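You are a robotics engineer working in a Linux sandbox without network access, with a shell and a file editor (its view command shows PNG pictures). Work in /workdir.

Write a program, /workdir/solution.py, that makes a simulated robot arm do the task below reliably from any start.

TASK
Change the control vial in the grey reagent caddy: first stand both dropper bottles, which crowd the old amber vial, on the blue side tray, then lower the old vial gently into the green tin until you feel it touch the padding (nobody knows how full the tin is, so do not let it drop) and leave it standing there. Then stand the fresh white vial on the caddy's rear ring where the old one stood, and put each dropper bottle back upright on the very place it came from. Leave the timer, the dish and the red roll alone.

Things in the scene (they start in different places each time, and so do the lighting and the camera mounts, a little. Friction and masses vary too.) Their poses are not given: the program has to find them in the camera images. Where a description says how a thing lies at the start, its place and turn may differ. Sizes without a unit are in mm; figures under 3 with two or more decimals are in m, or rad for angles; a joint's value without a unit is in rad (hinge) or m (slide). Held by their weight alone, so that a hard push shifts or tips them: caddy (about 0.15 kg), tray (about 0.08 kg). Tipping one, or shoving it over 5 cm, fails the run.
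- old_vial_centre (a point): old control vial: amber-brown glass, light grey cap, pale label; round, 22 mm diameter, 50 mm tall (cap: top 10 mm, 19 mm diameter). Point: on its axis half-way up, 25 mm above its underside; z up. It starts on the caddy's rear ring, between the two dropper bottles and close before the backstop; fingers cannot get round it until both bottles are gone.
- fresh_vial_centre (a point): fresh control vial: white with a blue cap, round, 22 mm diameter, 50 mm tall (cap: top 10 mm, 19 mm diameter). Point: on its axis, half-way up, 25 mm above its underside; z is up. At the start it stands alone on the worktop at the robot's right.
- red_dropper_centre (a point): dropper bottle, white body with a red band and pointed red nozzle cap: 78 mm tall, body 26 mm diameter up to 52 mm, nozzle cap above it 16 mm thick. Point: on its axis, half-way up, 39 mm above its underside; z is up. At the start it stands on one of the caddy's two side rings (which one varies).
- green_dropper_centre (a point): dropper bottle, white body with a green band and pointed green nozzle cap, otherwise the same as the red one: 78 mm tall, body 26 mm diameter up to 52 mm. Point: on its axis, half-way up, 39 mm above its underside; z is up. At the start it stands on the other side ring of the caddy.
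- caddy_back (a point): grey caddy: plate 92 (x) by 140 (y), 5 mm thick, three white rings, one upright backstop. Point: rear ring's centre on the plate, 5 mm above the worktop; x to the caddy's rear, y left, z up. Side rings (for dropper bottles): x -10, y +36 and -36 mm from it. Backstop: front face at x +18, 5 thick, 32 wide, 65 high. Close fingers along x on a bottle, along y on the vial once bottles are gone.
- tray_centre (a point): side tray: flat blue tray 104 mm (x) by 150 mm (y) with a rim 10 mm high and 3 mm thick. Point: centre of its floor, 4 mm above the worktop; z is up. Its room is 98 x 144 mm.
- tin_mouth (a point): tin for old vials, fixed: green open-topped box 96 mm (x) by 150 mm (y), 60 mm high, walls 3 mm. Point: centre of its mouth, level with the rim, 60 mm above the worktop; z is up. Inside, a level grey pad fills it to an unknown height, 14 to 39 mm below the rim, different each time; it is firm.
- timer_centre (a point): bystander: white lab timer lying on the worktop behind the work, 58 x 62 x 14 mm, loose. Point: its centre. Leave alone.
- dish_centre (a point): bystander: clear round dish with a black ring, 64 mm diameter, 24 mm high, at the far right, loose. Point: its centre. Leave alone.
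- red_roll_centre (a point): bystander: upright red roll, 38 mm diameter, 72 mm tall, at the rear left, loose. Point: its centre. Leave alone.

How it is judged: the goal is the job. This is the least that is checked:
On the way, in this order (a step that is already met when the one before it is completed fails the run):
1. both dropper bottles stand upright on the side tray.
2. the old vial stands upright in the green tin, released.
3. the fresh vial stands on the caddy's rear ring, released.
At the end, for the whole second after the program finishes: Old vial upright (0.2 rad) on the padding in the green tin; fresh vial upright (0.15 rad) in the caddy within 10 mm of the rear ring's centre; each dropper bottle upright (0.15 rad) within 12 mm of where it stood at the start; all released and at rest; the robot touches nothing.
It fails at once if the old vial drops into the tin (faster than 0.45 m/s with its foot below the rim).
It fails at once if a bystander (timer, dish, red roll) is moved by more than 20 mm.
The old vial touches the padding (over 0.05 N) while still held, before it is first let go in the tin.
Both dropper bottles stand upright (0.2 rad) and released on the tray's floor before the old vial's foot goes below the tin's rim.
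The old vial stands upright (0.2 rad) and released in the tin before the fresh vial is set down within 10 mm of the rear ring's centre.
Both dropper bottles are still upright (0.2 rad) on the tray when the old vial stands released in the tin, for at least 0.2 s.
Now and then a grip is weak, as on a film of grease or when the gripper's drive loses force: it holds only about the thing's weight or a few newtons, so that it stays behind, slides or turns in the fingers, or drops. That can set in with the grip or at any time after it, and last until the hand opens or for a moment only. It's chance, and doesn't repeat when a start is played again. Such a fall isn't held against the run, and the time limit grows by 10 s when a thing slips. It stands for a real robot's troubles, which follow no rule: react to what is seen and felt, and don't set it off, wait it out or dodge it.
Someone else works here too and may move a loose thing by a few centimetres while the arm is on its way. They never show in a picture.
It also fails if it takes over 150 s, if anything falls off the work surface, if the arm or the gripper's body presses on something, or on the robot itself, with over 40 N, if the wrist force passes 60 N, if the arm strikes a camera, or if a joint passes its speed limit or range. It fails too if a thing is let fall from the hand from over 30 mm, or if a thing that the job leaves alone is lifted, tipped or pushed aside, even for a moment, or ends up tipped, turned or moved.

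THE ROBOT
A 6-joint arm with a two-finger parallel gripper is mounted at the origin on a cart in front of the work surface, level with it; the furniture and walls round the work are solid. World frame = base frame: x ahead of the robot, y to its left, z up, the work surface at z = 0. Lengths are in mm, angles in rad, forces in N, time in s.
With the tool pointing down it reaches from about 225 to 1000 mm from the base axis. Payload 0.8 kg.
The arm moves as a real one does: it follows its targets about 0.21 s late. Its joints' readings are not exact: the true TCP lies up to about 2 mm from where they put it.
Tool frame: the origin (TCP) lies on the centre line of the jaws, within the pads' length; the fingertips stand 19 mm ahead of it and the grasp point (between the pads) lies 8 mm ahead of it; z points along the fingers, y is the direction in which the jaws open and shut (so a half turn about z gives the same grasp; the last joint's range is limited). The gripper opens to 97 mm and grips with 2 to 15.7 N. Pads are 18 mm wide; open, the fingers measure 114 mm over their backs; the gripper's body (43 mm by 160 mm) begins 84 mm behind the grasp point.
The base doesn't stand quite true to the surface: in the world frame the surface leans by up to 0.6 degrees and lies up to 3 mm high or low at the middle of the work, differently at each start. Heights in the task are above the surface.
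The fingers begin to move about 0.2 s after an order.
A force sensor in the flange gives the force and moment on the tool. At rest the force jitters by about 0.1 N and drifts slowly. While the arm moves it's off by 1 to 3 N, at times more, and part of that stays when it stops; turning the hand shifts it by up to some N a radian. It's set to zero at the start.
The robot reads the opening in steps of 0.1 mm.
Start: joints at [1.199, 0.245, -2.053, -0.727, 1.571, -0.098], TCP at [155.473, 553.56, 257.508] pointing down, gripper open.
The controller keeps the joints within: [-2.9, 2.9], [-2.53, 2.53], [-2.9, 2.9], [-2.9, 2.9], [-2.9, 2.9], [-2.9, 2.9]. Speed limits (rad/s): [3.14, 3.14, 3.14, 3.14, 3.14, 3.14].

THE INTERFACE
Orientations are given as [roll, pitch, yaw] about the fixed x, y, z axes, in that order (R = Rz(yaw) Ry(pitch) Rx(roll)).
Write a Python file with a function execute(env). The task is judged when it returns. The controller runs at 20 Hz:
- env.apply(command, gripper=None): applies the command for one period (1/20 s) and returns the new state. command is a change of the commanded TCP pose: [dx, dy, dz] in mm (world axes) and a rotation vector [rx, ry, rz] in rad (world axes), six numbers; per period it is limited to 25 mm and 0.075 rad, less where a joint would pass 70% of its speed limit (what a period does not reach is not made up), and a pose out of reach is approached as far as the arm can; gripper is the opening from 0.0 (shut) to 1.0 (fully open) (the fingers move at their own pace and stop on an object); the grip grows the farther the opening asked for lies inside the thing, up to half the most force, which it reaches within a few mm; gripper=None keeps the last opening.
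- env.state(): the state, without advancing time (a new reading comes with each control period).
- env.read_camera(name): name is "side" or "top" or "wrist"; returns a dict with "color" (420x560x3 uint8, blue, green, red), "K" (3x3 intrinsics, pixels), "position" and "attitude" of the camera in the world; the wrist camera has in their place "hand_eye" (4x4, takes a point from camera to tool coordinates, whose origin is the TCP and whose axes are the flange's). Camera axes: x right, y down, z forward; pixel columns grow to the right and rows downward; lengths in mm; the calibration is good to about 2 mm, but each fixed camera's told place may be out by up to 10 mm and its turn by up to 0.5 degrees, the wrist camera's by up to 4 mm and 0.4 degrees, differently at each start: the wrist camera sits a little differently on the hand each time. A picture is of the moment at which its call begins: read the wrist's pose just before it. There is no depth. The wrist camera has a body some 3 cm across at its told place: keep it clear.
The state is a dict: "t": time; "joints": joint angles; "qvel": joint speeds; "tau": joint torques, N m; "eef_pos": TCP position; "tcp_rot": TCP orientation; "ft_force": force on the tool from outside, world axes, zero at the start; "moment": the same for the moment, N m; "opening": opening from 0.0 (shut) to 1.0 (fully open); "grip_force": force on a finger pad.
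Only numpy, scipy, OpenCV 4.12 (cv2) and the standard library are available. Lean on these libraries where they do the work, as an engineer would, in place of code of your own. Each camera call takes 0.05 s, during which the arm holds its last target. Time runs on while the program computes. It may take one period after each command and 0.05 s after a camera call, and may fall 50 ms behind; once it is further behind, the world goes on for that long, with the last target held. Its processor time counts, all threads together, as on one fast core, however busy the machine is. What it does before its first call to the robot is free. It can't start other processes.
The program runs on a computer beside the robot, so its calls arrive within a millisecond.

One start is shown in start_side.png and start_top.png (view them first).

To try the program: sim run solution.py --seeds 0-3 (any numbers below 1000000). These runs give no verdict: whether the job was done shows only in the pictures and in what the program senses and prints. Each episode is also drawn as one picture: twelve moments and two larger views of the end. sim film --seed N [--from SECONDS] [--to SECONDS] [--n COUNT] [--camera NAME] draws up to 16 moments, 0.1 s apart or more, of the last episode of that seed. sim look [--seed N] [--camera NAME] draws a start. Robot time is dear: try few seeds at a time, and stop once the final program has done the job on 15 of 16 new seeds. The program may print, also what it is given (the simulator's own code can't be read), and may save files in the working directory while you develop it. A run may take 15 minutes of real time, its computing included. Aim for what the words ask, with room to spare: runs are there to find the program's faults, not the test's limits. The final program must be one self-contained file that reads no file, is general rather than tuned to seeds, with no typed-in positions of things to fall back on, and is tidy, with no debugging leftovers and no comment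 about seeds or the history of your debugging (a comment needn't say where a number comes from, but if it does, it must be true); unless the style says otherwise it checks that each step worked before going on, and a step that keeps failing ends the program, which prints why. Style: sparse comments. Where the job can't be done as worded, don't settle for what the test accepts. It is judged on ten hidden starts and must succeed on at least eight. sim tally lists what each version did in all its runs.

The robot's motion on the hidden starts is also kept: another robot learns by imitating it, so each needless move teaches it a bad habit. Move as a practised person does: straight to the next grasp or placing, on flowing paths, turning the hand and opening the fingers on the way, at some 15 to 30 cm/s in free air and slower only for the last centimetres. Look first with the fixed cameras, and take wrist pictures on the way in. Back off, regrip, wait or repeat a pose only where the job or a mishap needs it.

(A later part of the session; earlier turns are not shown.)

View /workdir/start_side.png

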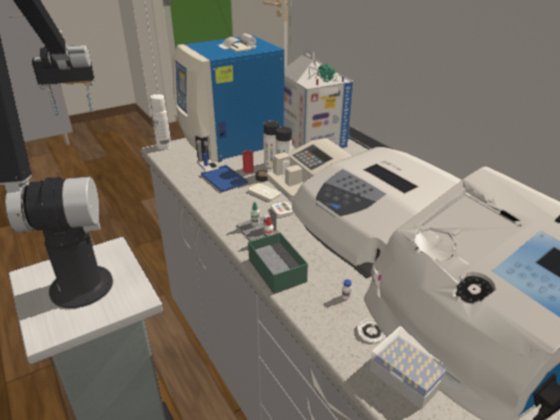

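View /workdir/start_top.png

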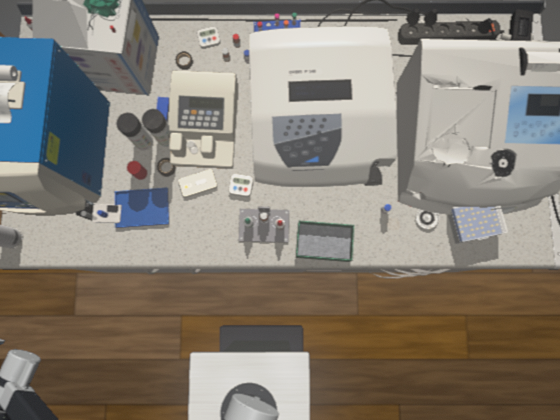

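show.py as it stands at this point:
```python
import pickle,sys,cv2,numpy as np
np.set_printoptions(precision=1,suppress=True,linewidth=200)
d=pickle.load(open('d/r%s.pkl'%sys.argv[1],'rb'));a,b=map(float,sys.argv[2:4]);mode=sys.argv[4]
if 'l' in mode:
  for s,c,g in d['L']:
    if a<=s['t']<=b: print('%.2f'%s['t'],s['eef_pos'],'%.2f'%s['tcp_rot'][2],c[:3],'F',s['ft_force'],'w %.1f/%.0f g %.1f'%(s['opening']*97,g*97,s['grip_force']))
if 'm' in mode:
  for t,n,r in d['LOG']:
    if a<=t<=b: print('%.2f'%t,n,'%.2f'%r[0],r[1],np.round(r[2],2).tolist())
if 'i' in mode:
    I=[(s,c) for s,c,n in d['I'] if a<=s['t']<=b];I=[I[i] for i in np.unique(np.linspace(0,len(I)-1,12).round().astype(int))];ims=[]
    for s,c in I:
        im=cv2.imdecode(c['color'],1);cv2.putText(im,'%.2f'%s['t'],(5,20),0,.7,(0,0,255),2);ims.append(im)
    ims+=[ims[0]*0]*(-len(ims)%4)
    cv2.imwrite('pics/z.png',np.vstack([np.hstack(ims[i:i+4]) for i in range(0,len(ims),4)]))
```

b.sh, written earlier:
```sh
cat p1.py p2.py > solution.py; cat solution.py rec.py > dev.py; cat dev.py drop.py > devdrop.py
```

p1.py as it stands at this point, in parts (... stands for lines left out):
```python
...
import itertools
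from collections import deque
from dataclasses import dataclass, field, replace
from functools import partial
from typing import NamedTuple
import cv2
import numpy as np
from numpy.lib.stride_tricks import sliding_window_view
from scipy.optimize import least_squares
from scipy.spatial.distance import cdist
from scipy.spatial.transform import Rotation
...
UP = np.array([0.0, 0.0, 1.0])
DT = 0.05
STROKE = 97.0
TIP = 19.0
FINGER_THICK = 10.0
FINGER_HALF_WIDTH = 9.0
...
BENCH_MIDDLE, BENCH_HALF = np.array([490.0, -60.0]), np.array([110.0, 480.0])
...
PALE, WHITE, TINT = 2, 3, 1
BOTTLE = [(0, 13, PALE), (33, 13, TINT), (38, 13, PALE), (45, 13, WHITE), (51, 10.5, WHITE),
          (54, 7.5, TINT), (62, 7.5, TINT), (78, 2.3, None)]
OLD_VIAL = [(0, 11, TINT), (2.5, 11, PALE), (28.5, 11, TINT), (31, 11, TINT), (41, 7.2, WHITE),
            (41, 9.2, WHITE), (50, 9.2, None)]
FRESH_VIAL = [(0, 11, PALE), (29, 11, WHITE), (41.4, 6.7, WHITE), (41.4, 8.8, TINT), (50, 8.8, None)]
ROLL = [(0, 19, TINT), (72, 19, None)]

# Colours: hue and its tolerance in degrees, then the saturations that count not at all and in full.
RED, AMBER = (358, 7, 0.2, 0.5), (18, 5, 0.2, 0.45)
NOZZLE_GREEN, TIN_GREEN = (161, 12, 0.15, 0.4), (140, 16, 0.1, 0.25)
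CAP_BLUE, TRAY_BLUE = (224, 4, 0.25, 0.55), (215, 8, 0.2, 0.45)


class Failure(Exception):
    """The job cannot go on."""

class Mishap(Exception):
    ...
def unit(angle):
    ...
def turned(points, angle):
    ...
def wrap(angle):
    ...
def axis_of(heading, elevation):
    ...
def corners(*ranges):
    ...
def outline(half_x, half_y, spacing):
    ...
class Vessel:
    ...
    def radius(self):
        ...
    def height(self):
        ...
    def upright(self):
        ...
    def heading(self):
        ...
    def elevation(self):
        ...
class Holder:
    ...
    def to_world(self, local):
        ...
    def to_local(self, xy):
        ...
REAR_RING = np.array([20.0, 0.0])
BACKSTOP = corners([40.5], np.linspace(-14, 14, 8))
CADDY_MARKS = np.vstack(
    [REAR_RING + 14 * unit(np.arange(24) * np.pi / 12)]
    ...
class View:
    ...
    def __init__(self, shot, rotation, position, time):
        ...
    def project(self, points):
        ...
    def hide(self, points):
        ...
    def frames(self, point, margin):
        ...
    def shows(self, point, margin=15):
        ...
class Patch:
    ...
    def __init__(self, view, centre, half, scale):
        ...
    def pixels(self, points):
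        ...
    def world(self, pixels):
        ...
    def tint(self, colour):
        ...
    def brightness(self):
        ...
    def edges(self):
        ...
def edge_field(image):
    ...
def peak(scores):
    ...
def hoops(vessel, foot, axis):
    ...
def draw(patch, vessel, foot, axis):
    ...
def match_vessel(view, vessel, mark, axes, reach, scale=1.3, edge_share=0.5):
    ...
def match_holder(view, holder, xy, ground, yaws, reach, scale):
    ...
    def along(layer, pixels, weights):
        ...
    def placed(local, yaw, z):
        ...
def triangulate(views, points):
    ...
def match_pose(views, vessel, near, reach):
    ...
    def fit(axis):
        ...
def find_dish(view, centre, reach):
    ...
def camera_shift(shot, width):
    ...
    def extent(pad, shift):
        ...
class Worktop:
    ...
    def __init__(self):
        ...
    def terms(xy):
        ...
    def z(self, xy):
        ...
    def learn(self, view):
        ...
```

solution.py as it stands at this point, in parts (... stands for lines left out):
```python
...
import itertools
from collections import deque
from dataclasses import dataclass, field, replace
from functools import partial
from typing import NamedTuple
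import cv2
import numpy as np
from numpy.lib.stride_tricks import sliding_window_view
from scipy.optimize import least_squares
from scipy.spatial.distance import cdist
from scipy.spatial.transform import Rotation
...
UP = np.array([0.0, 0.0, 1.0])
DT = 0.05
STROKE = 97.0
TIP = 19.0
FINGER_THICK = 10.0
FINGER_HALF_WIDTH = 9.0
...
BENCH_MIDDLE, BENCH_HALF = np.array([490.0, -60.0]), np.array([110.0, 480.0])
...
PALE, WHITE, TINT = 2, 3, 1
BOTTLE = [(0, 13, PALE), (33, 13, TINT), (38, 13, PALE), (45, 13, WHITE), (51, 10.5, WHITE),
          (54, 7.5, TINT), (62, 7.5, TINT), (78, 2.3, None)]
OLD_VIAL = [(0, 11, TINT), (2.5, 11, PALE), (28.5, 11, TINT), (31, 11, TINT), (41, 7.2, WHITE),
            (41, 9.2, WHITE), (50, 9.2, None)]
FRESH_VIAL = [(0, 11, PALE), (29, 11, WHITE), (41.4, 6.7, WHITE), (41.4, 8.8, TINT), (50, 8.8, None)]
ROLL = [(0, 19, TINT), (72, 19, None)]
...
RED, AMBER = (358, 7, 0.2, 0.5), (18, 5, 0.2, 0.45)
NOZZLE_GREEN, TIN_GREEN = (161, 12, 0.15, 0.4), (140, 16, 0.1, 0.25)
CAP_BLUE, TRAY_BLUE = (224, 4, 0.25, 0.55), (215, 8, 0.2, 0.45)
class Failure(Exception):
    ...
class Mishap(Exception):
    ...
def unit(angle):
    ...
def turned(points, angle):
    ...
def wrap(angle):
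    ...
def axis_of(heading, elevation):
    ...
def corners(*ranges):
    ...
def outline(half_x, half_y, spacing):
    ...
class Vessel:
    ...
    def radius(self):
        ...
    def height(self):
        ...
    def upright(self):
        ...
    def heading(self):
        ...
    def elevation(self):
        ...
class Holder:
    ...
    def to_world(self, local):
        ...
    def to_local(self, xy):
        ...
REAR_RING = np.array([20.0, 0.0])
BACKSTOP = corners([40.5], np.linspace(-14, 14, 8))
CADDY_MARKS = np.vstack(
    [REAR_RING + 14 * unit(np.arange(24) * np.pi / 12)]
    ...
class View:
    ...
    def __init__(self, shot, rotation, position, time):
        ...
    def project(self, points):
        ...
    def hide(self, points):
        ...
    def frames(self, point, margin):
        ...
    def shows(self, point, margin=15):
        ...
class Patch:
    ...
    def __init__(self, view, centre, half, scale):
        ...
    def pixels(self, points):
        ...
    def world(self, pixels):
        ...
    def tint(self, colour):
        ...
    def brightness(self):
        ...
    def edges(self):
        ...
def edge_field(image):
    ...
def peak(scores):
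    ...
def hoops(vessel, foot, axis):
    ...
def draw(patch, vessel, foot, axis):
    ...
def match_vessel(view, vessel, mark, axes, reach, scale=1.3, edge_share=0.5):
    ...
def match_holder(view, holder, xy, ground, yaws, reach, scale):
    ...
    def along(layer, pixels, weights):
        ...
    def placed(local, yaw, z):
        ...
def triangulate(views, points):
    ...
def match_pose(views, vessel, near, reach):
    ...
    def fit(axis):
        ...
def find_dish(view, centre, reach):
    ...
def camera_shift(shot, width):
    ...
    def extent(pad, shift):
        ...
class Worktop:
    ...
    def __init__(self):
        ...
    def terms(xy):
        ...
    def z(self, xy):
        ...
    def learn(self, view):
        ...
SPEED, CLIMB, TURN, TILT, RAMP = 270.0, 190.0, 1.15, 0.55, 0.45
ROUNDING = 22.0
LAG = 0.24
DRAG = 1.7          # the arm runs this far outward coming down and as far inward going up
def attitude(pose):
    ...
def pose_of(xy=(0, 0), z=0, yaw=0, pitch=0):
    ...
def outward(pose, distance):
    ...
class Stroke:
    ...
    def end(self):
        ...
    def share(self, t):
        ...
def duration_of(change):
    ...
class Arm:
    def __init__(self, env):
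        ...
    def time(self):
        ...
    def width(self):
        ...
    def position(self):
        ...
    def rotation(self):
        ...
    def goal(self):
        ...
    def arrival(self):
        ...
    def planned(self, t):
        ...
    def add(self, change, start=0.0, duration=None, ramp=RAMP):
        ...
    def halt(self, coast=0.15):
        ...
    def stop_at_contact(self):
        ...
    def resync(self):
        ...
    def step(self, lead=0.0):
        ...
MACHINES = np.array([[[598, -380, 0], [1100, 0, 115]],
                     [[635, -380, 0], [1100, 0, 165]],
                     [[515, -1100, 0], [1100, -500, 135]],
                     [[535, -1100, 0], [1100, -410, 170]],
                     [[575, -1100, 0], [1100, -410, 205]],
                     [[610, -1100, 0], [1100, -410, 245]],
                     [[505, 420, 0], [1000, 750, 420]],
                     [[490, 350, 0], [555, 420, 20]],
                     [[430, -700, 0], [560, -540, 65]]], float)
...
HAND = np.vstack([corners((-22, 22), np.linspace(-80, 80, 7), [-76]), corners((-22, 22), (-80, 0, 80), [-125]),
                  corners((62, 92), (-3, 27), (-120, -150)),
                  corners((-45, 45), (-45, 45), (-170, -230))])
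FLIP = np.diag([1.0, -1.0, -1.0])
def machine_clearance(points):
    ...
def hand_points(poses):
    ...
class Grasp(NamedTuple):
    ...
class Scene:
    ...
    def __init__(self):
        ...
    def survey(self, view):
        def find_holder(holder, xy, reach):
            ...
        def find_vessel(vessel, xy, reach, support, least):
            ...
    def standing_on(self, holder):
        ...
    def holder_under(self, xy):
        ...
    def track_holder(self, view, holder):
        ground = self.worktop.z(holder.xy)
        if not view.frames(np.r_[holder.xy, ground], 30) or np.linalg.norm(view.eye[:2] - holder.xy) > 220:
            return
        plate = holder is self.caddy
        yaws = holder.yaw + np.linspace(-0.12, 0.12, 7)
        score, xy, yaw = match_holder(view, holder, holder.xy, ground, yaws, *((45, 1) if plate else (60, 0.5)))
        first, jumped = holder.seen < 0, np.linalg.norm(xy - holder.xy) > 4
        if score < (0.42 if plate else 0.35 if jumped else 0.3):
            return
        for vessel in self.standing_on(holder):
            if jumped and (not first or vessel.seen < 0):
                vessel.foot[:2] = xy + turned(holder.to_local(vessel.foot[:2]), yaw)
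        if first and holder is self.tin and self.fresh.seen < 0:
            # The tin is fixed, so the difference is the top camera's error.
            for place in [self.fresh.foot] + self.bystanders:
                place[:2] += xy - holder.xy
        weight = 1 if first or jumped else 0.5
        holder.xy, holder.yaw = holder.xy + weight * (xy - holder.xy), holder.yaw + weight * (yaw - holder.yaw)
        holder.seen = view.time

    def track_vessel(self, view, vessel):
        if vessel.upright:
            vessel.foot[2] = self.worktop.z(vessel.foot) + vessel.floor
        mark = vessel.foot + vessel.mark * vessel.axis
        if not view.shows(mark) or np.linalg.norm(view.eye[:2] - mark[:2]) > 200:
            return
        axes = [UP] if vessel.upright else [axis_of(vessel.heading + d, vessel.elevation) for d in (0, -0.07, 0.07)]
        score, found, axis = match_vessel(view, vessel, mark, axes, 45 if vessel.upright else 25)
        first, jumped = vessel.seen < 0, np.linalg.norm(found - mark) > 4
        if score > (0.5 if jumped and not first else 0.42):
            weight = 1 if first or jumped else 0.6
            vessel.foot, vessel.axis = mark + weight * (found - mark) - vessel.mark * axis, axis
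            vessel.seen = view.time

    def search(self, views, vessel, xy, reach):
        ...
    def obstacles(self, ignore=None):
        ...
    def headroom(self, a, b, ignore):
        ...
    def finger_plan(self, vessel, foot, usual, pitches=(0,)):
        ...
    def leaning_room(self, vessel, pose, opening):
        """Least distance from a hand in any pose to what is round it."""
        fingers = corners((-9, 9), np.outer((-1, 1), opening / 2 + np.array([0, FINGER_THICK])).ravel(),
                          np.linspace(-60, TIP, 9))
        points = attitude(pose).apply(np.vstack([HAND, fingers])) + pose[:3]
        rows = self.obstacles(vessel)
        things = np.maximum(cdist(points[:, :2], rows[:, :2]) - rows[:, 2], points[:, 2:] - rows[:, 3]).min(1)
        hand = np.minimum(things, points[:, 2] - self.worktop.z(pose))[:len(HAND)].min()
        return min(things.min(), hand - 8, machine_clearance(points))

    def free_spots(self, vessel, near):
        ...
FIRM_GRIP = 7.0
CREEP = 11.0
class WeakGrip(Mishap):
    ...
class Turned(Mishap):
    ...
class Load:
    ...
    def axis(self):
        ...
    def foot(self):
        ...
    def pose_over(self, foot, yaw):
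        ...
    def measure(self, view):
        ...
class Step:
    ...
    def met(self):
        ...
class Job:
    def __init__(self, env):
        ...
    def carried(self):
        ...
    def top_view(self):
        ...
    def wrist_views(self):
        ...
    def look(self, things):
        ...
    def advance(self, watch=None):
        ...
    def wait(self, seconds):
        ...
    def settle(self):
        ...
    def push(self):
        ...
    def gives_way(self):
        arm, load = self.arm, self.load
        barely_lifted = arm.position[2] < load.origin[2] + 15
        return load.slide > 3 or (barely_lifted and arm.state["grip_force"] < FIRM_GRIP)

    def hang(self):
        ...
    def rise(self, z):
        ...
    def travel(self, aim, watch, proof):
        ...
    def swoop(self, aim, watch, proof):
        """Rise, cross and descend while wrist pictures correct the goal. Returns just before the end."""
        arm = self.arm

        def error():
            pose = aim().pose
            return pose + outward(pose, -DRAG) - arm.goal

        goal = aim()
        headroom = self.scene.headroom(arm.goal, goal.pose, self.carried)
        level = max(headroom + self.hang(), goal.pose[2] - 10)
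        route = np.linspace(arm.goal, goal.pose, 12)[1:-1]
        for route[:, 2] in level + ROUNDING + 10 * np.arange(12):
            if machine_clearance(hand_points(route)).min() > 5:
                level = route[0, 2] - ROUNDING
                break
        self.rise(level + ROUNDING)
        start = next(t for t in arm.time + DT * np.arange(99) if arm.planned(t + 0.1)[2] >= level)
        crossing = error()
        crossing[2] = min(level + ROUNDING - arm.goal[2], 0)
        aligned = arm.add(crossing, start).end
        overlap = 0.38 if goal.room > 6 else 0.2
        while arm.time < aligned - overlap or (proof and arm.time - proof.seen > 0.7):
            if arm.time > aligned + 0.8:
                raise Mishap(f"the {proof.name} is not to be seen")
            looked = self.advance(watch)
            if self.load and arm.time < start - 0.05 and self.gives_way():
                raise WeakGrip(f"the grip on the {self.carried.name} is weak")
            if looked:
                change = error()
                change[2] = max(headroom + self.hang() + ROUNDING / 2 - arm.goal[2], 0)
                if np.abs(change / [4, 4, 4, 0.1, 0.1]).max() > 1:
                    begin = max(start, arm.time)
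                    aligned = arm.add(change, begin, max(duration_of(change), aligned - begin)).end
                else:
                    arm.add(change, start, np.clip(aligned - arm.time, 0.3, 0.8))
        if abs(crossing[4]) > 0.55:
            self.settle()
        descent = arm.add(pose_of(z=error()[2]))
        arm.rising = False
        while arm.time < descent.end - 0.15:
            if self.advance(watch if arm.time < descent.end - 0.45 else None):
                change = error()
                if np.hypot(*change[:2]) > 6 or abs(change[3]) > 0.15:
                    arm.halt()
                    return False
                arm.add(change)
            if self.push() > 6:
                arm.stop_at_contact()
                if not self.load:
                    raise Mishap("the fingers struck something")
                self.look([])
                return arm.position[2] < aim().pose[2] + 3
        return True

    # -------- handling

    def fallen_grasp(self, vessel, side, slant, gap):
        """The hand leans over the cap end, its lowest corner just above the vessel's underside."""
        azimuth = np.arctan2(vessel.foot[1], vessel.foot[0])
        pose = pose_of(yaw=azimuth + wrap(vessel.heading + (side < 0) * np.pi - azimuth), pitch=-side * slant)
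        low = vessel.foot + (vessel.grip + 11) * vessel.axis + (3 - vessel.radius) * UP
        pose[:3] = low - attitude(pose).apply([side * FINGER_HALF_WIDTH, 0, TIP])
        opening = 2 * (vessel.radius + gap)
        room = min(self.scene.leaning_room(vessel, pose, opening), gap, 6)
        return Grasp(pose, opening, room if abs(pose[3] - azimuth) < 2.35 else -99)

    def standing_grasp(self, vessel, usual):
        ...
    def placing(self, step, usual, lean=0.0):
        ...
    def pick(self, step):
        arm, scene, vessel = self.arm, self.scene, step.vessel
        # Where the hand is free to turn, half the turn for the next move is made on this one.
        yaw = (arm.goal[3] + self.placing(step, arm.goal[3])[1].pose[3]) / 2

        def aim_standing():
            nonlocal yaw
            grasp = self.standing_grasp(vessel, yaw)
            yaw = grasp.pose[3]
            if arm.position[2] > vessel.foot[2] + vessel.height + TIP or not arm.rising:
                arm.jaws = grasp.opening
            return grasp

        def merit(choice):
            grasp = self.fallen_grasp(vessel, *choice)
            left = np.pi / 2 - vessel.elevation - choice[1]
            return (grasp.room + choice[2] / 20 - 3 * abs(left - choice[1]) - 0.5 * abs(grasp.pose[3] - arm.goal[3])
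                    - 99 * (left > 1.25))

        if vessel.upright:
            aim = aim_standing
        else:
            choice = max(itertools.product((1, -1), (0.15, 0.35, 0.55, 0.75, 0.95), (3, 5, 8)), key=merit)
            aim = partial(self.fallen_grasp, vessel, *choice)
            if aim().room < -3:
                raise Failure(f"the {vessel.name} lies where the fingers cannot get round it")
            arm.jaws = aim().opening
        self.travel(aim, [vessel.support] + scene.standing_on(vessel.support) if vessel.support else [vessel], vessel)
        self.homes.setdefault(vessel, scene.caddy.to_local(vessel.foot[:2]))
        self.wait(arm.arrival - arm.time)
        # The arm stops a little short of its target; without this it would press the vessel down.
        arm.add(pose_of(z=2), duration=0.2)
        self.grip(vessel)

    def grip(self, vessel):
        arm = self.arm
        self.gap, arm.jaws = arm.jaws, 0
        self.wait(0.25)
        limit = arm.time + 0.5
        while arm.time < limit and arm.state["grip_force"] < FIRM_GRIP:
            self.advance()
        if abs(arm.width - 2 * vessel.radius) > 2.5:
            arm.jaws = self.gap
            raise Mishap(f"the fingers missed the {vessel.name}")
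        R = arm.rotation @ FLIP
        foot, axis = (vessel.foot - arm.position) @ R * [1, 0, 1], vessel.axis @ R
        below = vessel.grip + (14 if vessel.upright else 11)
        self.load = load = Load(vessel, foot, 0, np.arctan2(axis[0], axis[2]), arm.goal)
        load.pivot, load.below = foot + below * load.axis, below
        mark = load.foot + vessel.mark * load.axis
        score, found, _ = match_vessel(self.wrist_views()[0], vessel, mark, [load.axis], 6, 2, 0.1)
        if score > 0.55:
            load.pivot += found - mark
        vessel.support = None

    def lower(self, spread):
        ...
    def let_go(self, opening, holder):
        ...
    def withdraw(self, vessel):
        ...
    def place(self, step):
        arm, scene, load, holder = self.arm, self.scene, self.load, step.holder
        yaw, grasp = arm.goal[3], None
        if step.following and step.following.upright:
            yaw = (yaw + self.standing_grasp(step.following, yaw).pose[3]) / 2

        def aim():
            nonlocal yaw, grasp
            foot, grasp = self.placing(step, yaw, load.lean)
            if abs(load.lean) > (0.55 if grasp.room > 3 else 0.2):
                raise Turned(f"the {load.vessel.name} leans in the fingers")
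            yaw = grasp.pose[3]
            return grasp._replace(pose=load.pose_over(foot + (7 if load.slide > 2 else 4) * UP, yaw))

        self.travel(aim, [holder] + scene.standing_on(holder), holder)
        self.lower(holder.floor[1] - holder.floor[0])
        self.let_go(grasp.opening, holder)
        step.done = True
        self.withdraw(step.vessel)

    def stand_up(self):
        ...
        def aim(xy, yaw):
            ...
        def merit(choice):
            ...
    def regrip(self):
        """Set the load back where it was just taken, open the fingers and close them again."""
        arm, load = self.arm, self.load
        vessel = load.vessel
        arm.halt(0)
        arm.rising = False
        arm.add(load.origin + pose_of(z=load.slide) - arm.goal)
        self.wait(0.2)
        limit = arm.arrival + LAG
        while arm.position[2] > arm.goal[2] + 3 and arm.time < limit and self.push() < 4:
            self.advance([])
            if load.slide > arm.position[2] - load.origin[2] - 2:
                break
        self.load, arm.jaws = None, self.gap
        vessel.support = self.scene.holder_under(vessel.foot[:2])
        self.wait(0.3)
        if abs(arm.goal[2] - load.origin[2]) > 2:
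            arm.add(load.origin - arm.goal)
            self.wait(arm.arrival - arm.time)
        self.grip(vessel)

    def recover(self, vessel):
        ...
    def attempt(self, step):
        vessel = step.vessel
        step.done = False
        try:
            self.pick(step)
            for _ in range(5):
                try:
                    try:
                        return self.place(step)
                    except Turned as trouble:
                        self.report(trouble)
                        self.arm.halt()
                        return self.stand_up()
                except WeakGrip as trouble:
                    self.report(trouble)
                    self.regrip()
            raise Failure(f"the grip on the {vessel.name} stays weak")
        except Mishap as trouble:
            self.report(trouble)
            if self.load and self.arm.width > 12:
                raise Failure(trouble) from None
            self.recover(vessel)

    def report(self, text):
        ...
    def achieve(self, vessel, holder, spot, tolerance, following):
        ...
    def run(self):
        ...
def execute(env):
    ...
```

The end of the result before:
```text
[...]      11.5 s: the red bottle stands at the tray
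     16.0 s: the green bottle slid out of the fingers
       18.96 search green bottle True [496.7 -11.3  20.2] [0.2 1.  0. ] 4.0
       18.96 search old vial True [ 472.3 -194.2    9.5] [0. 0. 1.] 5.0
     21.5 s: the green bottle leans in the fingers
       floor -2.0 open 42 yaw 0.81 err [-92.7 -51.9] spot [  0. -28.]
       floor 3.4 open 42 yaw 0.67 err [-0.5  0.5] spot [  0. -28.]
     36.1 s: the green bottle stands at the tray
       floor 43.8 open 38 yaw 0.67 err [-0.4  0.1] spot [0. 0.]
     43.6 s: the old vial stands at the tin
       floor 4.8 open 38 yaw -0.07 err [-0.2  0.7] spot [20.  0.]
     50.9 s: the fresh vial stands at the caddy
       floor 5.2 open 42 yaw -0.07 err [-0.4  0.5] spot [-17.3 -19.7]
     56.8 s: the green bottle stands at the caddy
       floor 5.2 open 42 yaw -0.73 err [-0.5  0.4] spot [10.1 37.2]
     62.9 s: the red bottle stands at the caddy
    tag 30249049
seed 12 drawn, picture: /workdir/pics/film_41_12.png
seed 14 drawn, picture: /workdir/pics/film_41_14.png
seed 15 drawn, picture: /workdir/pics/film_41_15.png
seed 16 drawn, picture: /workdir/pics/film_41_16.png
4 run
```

```bash
cd /workdir; python3 show.py 30249049 0 9.1 m | grep -E "red|tray"; python3 show.py 30249049 6.5 11.5 i; cp pics/z.png pics/z1.png; python3 show.py 30164178 9.1 12.5 i; python3 show.py 30164178 9.3 12.2 m;python3 show.py 30164178 11.2 12.2 l
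```

View /workdir/pics/z1.png

View /workdir/pics/z.png

```text
0.00 tray 0.48 [485.7  48. ] 0.11
0.00 tray 0.62 [485.7  48.3] 0.12
0.00 red bottle 0.58 [ 463.3 -125.8   69. ] [0.0, 0.0, 1.0]
0.00 red roll 0.92 [626.1 357.6  72. ] [0.0, 0.0, 1.0]
2.96 red bottle 0.68 [ 469.8 -121.8   71.4] [0.0, 0.0, 1.0]
3.46 red bottle 0.73 [ 469.9 -120.2   71.4] [0.0, 0.0, 1.0]
4.41 red bottle 0.92 [ 0.1  0.1 23.9] [0.0, 0.0, 1.0]
4.66 red bottle 0.92 [ 0.2  0.2 23.9] [0.0, 0.0, 1.0]
4.91 red bottle 0.90 [ 0.1  0.1 23.9] [0.0, 0.0, 1.0]
5.16 red bottle 0.91 [ 0.1  0.1 23.9] [0.0, 0.0, 1.0]
5.41 red bottle 0.91 [ 0.1  0.1 23.9] [0.0, 0.0, 1.0]
5.66 red bottle 0.90 [ 0.1  0.1 23.9] [0.0, 0.0, 1.0]
5.66 tray 0.56 [512.2  50.5] 0.11
5.91 red bottle 0.91 [ 0.1  0.1 23.9] [0.0, 0.0, 1.0]
5.91 tray 0.60 [511.5  49.5] 0.11
6.16 red bottle 0.91 [ 0.2  0.1 23.9] [0.0, 0.0, 1.0]
6.16 tray 0.53 [511.1  49.2] 0.1
7.56 red bottle 0.67 [ 0.4  0.2 23.9] [0.0, 0.0, 1.0]
8.11 red bottle 0.34 [508.   78.5  71.2] [0.0, 0.0, 1.0]
8.36 red bottle 0.29 [508.1  78.5  71.2] [0.0, 0.0, 1.0]
8.61 red bottle 0.28 [508.1  78.4  71.2] [0.0, 0.0, 1.0]
8.86 red bottle 0.26 [508.2  78.5  71.2] [0.0, 0.0, 1.0]
10.06 tin 0.48 [476.6  48.5] 0.17
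10.06 red bottle 0.71 [501.6 130.1  78.6] [0.07, 0.87, 0.48]
10.31 tin 0.54 [476.1  47.4] 0.17
10.31 red bottle 0.70 [501.6 130.2  78.6] [0.07, 0.87, 0.48]
10.56 tin 0.55 [476.5  47.5] 0.15
10.56 red bottle 0.72 [502.  130.5  78.6] [0.07, 0.87, 0.48]
10.81 tin 0.56 [476.6  47.4] 0.15
10.81 red bottle 0.71 [501.9 130.7  78.6] [0.07, 0.87, 0.48]
11.21 [502.5 102.5 100.9] 1.49 [ 0.   0.  -3.1] F [-0.1 -1.4 -0.2] w 35.9/36 g 0.0
11.26 [502.2 102.4  94. ] 1.49 [ 0.   0.  -1.7] F [-0.9 -0.4  0.5] w 35.9/36 g 0.0
11.31 [502.  102.4  88.1] 1.49 [ 0.   0.  -0.6] F [-1.1  0.2  0.1] w 35.9/36 g 0.0
11.36 [501.5 102.3  83.4] 1.49 [ 0.   0.  -0.1] F [-1.2  0.4 -0.2] w 35.9/36 g 0.0
11.41 [500.7 102.2  79.9] 1.49 [0.  0.  0.2] F [-1.  -0.1  0.6] w 35.9/0 g 0.0
11.46 [500.1 102.2  77.6] 1.49 [0.  0.  0.8] F [-1.  -0.3  0.8] w 35.9/0 g 0.0
11.51 [499.7 102.1  76.3] 1.49 [0.  0.  0.8] F [-0.2 -0.4  2. ] w 35.9/0 g 0.5
11.56 [499.8 102.2  76. ] 1.49 [0.  0.  0.2] F [ 0.1 -0.2  2.6] w 35.9/0 g 0.5
11.61 [500.5 102.2  76.5] 1.49 [0. 0. 0.] F [ 9.1 -0.6 -1.9] w 32.8/0 g 3.9
11.66 [501.5 102.2  77.1] 1.48 [0. 0. 0.] F [13.1 -0.3 -3.9] w 29.9/0 g 6.3
11.71 [501.5 102.2  77.1] 1.48 [0. 0. 0.] F [12.8 -0.3 -3.9] w 29.9/0 g 6.3
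11.76 [501.5 102.2  77.1] 1.48 [0. 0. 0.] F [12.6 -0.4 -4. ] w 29.9/0 g 6.3
11.81 [501.5 102.2  77.1] 1.48 [0. 0. 0.] F [12.8 -0.4 -3.6] w 29.9/0 g 6.3
11.86 [501.5 102.2  77.1] 1.48 [0. 0. 0.] F [12.6 -0.2 -3.7] w 29.9/0 g 6.3
11.91 [501.5 102.2  77.1] 1.48 [0. 0. 0.] F [12.7 -0.3 -3.8] w 29.9/0 g 6.3
11.96 [501.5 102.2  77.1] 1.48 [0. 0. 0.] F [12.5 -0.3 -3.8] w 29.9/0 g 6.3
12.01 [501.5 102.2  77.1] 1.48 [0. 0. 0.] F [12.5 -0.4 -3.7] w 29.9/0 g 6.3
12.06 [501.5 102.2  77.1] 1.48 [0. 0. 0.] F [12.7 -0.4 -3.6] w 29.9/0 g 6.3
12.11 [501.5 102.2  77.1] 1.48 [0. 0. 0.] F [12.5 -0.4 -3.7] w 29.9/0 g 6.3
12.16 [501.5 102.2  77.1] 1.48 [0. 0. 0.] F [12.6 -0.5 -3.8] w 29.9/40 g 6.3
```

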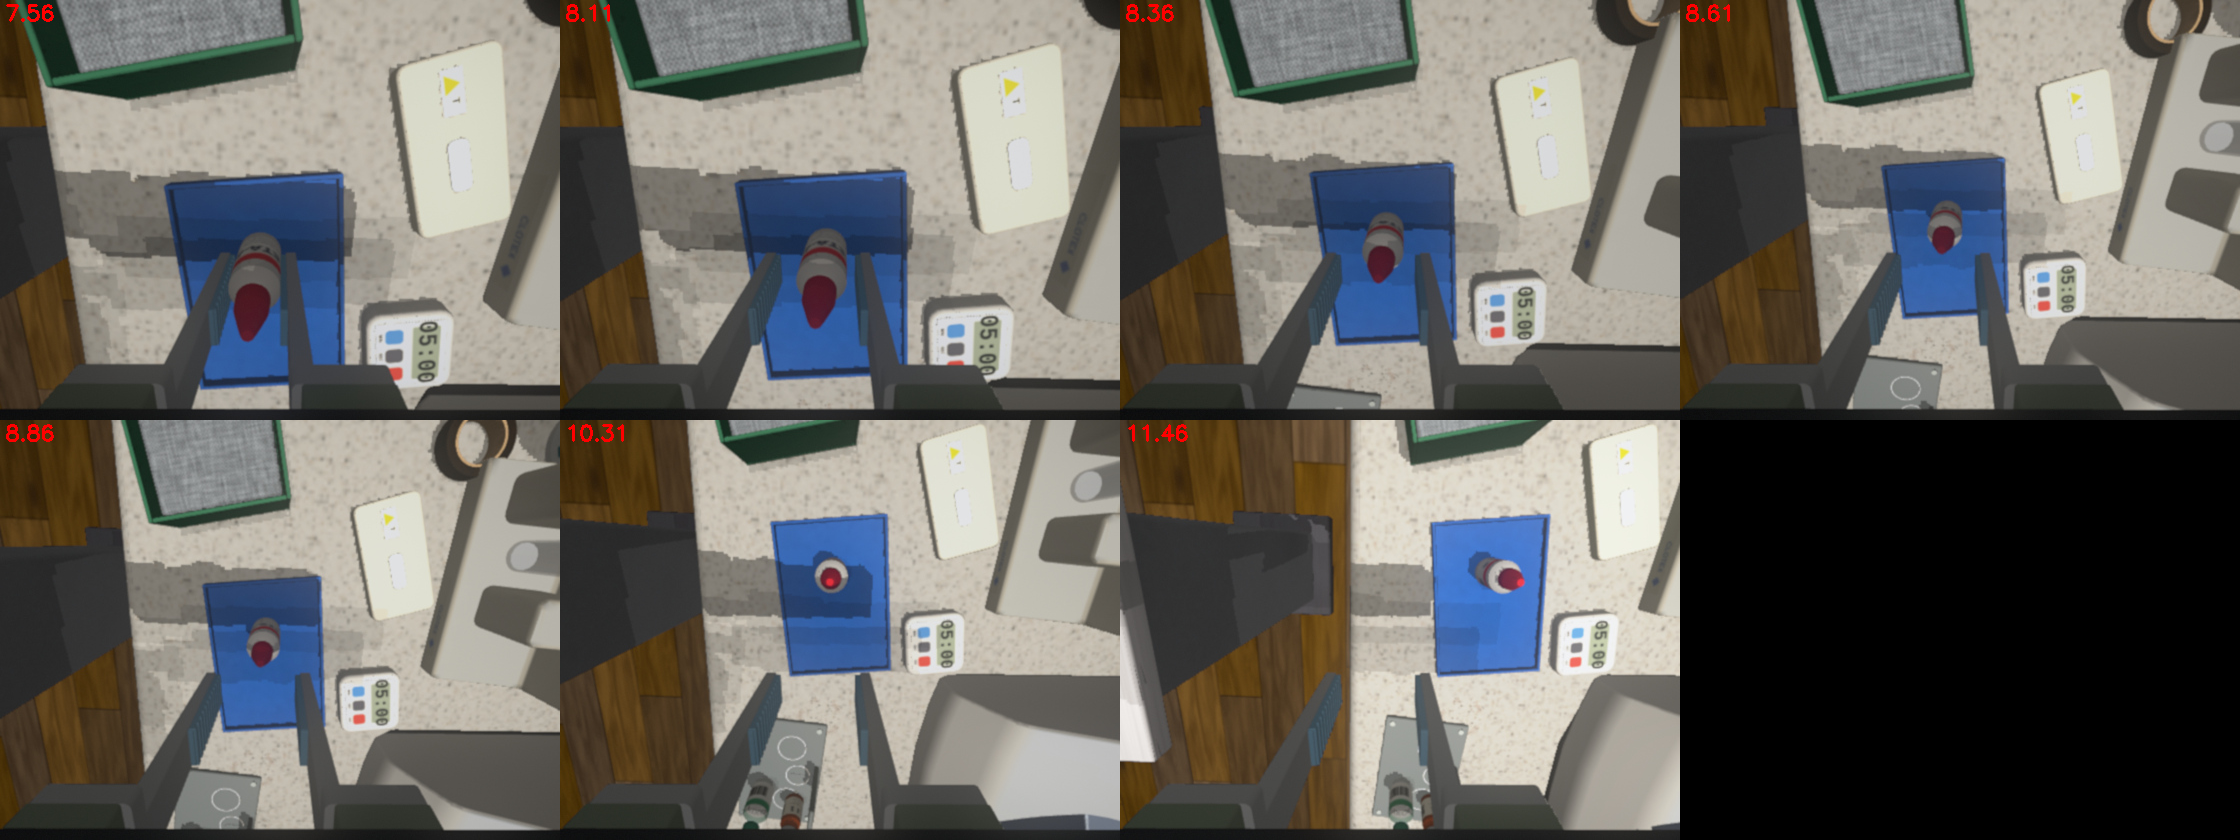

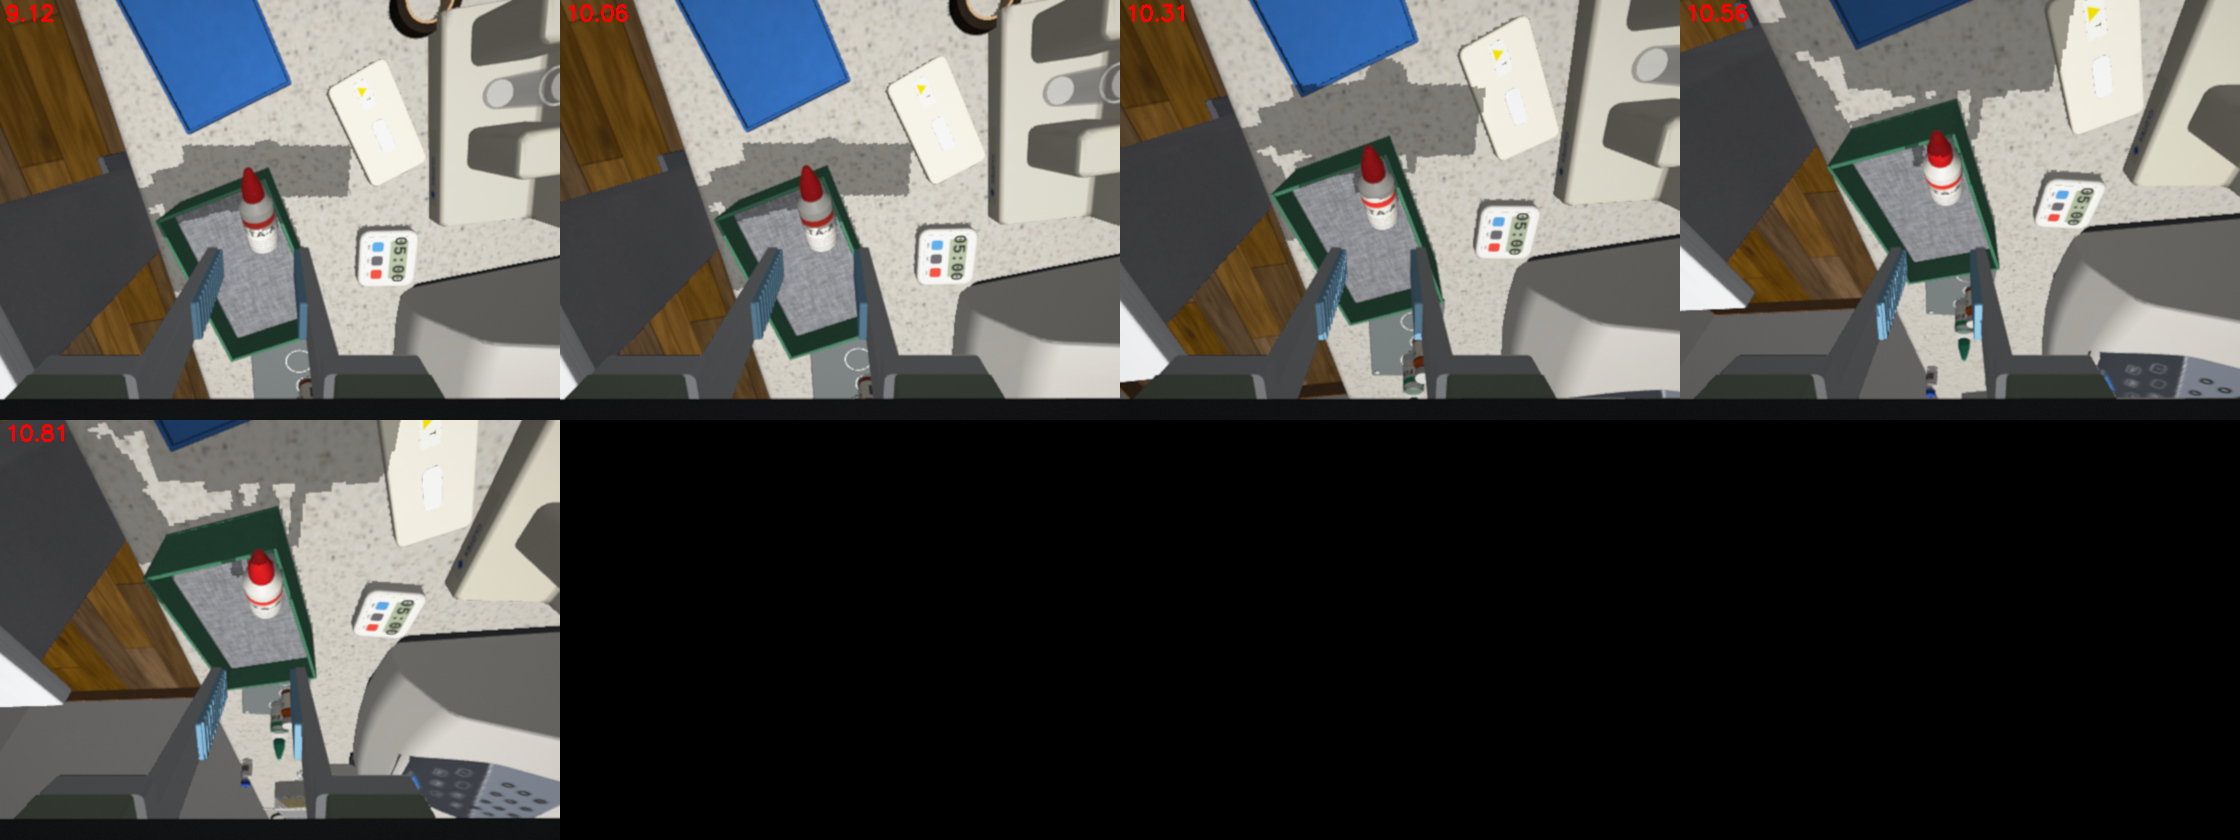

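```bash
cd /workdir; python3 - <<'E'
def rep(a,b):
    global s
    assert s.count(a)==1,a
    s=s.replace(a,b)
s=open('p1.py').read()
rep("(358, 7, 0.2, 0.5), (18, 5, 0.2, 0.45)","(351, 12, 0.2, 0.5), (17, 6, 0.2, 0.45)")
rep("(161, 12, 0.15, 0.4)","(165, 15, 0.15, 0.4)")
open('p1.py','w').write(s)
s=open('p2.py').read()
rep("if score < (0.42 if plate else 0.35 if jumped else 0.3):","if score < (0.22 if not jumped else 0.31 if first else 0.38):")
rep("if score > (0.5 if jumped and not first else 0.42):","if score > (0.28 if not jumped else 0.42 if first else 0.5):")
rep("opening / 2 + np.array([0, FINGER_THICK])).ravel(),\n                          np.linspace(-60, TIP, 9))","[vessel.radius + 3, opening / 2 + 4, opening / 2 + FINGER_THICK]).ravel(),\n                          np.linspace(-60, TIP, 14))")
rep("side, slant, gap):","side, slant, gap, further, higher):")
rep("(vessel.grip + 11) * vessel.axis + (3 - vessel.radius) * UP","(vessel.grip + 11 + further) * vessel.axis + (3 + higher - vessel.radius) * UP")
rep('''            return (grasp.room + choice[2] / 20 - 3 * abs(left - choice[1]) - 0.5 * abs(grasp.pose[3] - arm.goal[3])
                    - 99 * (left > 1.25))
''','''            awkward = 3 * abs(left - slant) + 0.5 * abs(grasp.pose[3] - arm.goal[3]) + (further + 2 * higher - gap / 2) / 10
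            return grasp.room - awkward - 99 * (left > 1.25)
''')
rep("            left = np.pi / 2 - vessel.elevation - choice[1]\n","            _, slant, gap, further, higher = choice\n            left = np.pi / 2 - vessel.elevation - slant\n")
rep("(0.15, 0.35, 0.55, 0.75, 0.95), (3, 5, 8)), key=merit)","(0.15, 0.35, 0.55, 0.75, 0.95), (3, 7), (0, vessel.grip - 5),\n                                           (0, 6)), key=merit)")
rep("            arm.jaws = aim().opening\n","")
rep('''            if arm.position[2] > vessel.foot[2] + vessel.height + TIP or not arm.rising:
                arm.jaws = grasp.opening
''','')
rep('''            pose = aim().pose
            return pose + outward(pose, -DRAG) - arm.goal
''','''            nonlocal goal
            goal = aim()
            return goal.pose + outward(goal.pose, -DRAG) - arm.goal
''')
rep('''            looked = self.advance(watch)
''','''            if not self.load and arm.time >= start:
                arm.jaws = goal.opening
            looked = self.advance(watch)
''')
rep('''        arm.rising = False
        while arm.time < descent''','''        arm.rising = False
        if not self.load:
            arm.jaws = goal.opening
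        while arm.time < descent''')
rep('''        below = vessel.grip + (14 if vessel.upright else 11)
        self.load = load = Load(vessel, foot, 0, np.arctan2(axis[0], axis[2]), arm.goal)
        load.pivot, load.below = foot + below * load.axis, below
''','''        below = (-6 * UP - foot) @ axis
        self.load = load = Load(vessel, foot + below * axis * [1, 0, 1], below, np.arctan2(axis[0], axis[2]), arm.goal)
''')
rep("return load.slide > 3 or (","return (load.slide > 3 and abs(load.lean) < 0.2) or (")
rep("        self.homes.setdefault","        if scene.caddy.seen < 0:\n            raise Mishap(\"the caddy is not to be seen\")\n        self.homes.setdefault")
rep("[holder] + scene.standing_on(holder), holder)","[holder] + scene.standing_on(holder), holder)")
rep('''            self.pick(step)
            for _ in range(5):
                try:
                    try:
                        return self.place(step)
                    except Turned as trouble:
                        self.report(trouble)
                        self.arm.halt()
                        return self.stand_up()
''','''            self.pick(step)
            put_down = partial(self.place, step)
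            for _ in range(6):
                try:
                    return put_down()
                except Turned as trouble:
                    self.report(trouble)
                    self.arm.halt()
                    put_down = self.stand_up
''')
open('p2.py','w').write(s)
E
sh b.sh; sim run devdrop.py --seeds 12; sim run dev.py --seeds 17-23
```

```text
seed 12: ran (56.25 s, 1.0 s of it while the program computed)
  peaks (forces smoothed over 0.04 s; joint_speed as a share of its limit): {'wrist_N': 10.5, 'joint_speed': 0.34}
  printed:
    drop plan (1, 1.2)
      6.3 s: the red bottle slid out of the fingers
       9.14 search red bottle True [500.1  78.9  45.3] [0.  0.8 0.5] 45.474623102489794
       floor 3.6 open 42 yaw 1.50 err [-2.2  0.3] spot [ 0. 28.]
     17.0 s: the red bottle stands at the tray
       floor 4.0 open 42 yaw 0.80 err [-0.5  0.2] spot [  0. -28.]
     24.5 s: the green bottle stands at the tray
       floor 36.4 open 38 yaw -0.18 err [-0.6  0.3] spot [0. 0.]
     31.5 s: the old vial stands at the tin
       floor 5.6 open 38 yaw -0.18 err [-0.6  0.6] spot [20.  0.]
     38.6 s: the fresh vial stands at the caddy
       floor 4.4 open 42 yaw 0.42 err [-0.7  0.6] spot [  9.8 -35.8]
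     46.2 s: the green bottle stands at the caddy
       floor 4.5 open 42 yaw 1.36 err [-0.7  0.5] spot [ 9.8 36.5]
     54.0 s: the red bottle stands at the caddy
    tag 30534134
seed 12 drawn, picture: /workdir/pics/film_42_12.png
1 run
seed 17: ran (48.26 s, 0.21 s of it while the program computed)
  peaks (forces smoothed over 0.04 s; joint_speed as a share of its limit): {'wrist_N': 13.54, 'joint_speed': 0.34}
  printed:
       floor 5.0 open 42 yaw 0.74 err [-0.2  0.2] spot [ 0. 10.]
      8.4 s: the green bottle stands at the tray
       floor 4.8 open 42 yaw 0.39 err [-0.3  0.1] spot [  0. -46.]
     16.2 s: the red bottle stands at the tray
       floor 21.5 open 38 yaw -0.03 err [-0.6  0.9] spot [0. 0.]
     24.6 s: the old vial stands at the tin
       floor 5.7 open 38 yaw -0.07 err [-0.5  0.4] spot [20.  0.]
     31.0 s: the fresh vial stands at the caddy
       floor 4.7 open 42 yaw 0.07 err [-0.4  0.5] spot [ -2.9 -41.2]
     38.5 s: the red bottle stands at the caddy
       floor 4.7 open 42 yaw -0.77 err [-0.5  0.2] spot [17.  42.2]
     46.0 s: the green bottle stands at the caddy
    tag 30640847
seed 18: ran (43.78 s, 0.17 s of it while the program computed)
  peaks (forces smoothed over 0.04 s; joint_speed as a share of its limit): {'wrist_N': 13.44, 'joint_speed': 0.39}; upsets: ['tray was moved 35 mm at 2.1 s']
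  printed:
       floor 4.7 open 42 yaw 0.84 err [-0.4  0.3] spot [ 0. 10.]
      6.9 s: the green bottle stands at the tray
       floor 4.3 open 42 yaw 0.28 err [-0.4  0.1] spot [  0. -46.]
     13.6 s: the red bottle stands at the tray
     16.3 s: the grip on the old vial is weak
       floor 20.9 open 38 yaw -0.28 err [-0.8  0.7] spot [0. 0.]
     22.8 s: the old vial stands at the tin
       floor 6.8 open 38 yaw -0.28 err [-0.   0.1] spot [20.  0.]
     28.9 s: the fresh vial stands at the caddy
       floor 4.0 open 42 yaw -0.28 err [-0.5  0.2] spot [-10.4 -37. ]
     35.3 s: the red bottle stands at the caddy
       floor 4.0 open 42 yaw -1.12 err [-0.4 -0.1] spot [-8.3 39.7]
     41.6 s: the green bottle stands at the caddy
    tag 30700229
seed 19: ran (45.87 s, 0.17 s of it while the program computed)
  peaks (forces smoothed over 0.04 s; joint_speed as a share of its limit): {'wrist_N': 11.59, 'joint_speed': 0.36}
  printed:
       floor 2.5 open 42 yaw 1.30 err [-0.5 -0.4] spot [  0. -28.]
      7.3 s: the red bottle stands at the tray
       floor 3.1 open 42 yaw 1.30 err [-0.5  0.3] spot [ 0. 28.]
     13.4 s: the green bottle stands at the tray
     16.0 s: the grip on the old vial is weak
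       floor 27.2 open 38 yaw 1.02 err [-0.6  0.9] spot [0. 0.]
     23.6 s: the old vial stands at the tin
       floor 9.0 open 38 yaw -0.24 err [0.5 0.3] spot [20.  0.]
     31.4 s: the fresh vial stands at the caddy
       floor 5.5 open 42 yaw 0.46 err [-0.1  0.2] spot [  9.4 -36.2]
     37.3 s: the green bottle stands at the caddy
       floor 6.1 open 42 yaw 1.30 err [-0.3  0.2] spot [ 9.9 35.1]
     43.7 s: the red bottle stands at the caddy
    tag 30706533
seed 20: ran (42.73 s, 0.17 s of it while the program computed)
  peaks (forces smoothed over 0.04 s; joint_speed as a share of its limit): {'wrist_N': 14.2, 'joint_speed': 0.47}; upsets: ['tray was moved 26 mm at 1.7 s']
  printed:
       floor 2.1 open 42 yaw 1.51 err [-0.8 -0. ] spot [ 0. 28.]
      8.0 s: the red bottle stands at the tray
       floor 3.7 open 42 yaw 1.51 err [-0.4  0.2] spot [  0. -28.]
     14.8 s: the green bottle stands at the tray
       21.07 in hand 25.1 0.00
       floor 40.1 open 38 yaw 1.51 err [ 0.5 -0.1] spot [0. 0.]
     21.6 s: the old vial stands at the tin
       floor 5.4 open 38 yaw 0.00 err [-0.3  0.5] spot [20.  0.]
     27.6 s: the fresh vial stands at the caddy
       floor 4.8 open 42 yaw 0.04 err [-0.3  0.5] spot [ -7.9 -35.2]
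     34.0 s: the green bottle stands at the caddy
       floor 4.9 open 42 yaw -0.63 err [-0.6  0.3] spot [ 9.5 37.6]
     40.5 s: the red bottle stands at the caddy
    tag 30635294
seed 21: ran (52.03 s, 0.72 s of it while the program computed)
  peaks (forces smoothed over 0.04 s; joint_speed as a share of its limit): {'wrist_N': 13.81, 'joint_speed': 0.43}
  printed:
       floor 2.3 open 42 yaw 0.88 err [-0.6  0. ] spot [ 0. 10.]
      9.1 s: the green bottle stands at the tray
       floor 2.9 open 42 yaw 0.88 err [-0.5  0. ] spot [  0. -46.]
     16.5 s: the red bottle stands at the tray
     19.0 s: the old vial is not to be seen
       floor 37.9 open 38 yaw 0.00 err [-0.8 -0. ] spot [0. 0.]
     27.9 s: the old vial stands at the tin
       floor 5.0 open 38 yaw -0.28 err [-0.6  0.4] spot [20.  0.]
     35.1 s: the fresh vial stands at the caddy
       floor 5.2 open 42 yaw -0.28 err [-0.5  0.2] spot [-13.1  45.8]
     42.1 s: the red bottle stands at the caddy
       floor 5.1 open 42 yaw -0.28 err [-0.7  0.3] spot [-18.7 -34. ]
     49.8 s: the green bottle stands at the caddy
    tag 30740935
seed 22: ran (51.58 s, 0.18 s of it while the program computed)
  peaks (forces smoothed over 0.04 s; joint_speed as a share of its limit): {'wrist_N': 11.11, 'joint_speed': 0.33}
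  printed:
       floor 4.0 open 42 yaw 0.46 err [-0.4 -0.2] spot [ 0. 10.]
      9.1 s: the green bottle stands at the tray
       floor 4.0 open 42 yaw 0.46 err [-0.4 -0.1] spot [  0. -46.]
     17.5 s: the red bottle stands at the tray
       floor 40.8 open 38 yaw 0.46 err [-0.4  0.3] spot [0. 0.]
     24.8 s: the old vial stands at the tin
       floor 4.6 open 38 yaw 0.07 err [-0.4  0.7] spot [20.  0.]
     32.4 s: the fresh vial stands at the caddy
       floor 4.6 open 42 yaw 0.67 err [-0.4  0.8] spot [  8.2 -34.8]
     40.6 s: the red bottle stands at the caddy
       floor 4.8 open 42 yaw 1.65 err [-0.3  0.6] spot [ 9.8 36.2]
     49.4 s: the green bottle stands at the caddy
    tag 30776288
seed 23: ran (43.38 s, 0.18 s of it while the program computed)
  peaks (forces smoothed over 0.04 s; joint_speed as a share of its limit): {'wrist_N': 11.27, 'joint_speed': 0.51}; upsets: ['tray was moved 27 mm at 2.6 s']
  printed:
       floor 4.3 open 42 yaw 1.30 err [-0.4  0.4] spot [  0. -28.]
      7.8 s: the red bottle stands at the tray
       floor 4.0 open 42 yaw 0.53 err [-0.6  0.4] spot [ 0. 28.]
     13.6 s: the green bottle stands at the tray
       floor 29.6 open 38 yaw -0.24 err [-0.7 -0.3] spot [0. 0.]
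     20.5 s: the old vial stands at the tin
       floor 6.0 open 34 yaw -0.24 err [-0.6  0. ] spot [20.  0.]
     29.6 s: the fresh vial stands at the caddy
       floor 5.0 open 42 yaw -0.24 err [-0.6  0.2] spot [-23.6 -44.8]
     35.2 s: the green bottle stands at the caddy
       floor 5.2 open 42 yaw -0.91 err [-0.5  0. ] spot [ 9.8 36.7]
     41.2 s: the red bottle stands at the caddy
    tag 30789020
seed 17 drawn, picture: /workdir/pics/film_49_17.png
seed 18 drawn, picture: /workdir/pics/film_49_18.png
seed 19 drawn, picture: /workdir/pics/film_49_19.png
seed 20 drawn, picture: /workdir/pics/film_49_20.png
seed 21 drawn, picture: /workdir/pics/film_49_21.png
seed 22 drawn, picture: /workdir/pics/film_49_22.png
seed 23 drawn, picture: /workdir/pics/film_49_23.png
7 run
```

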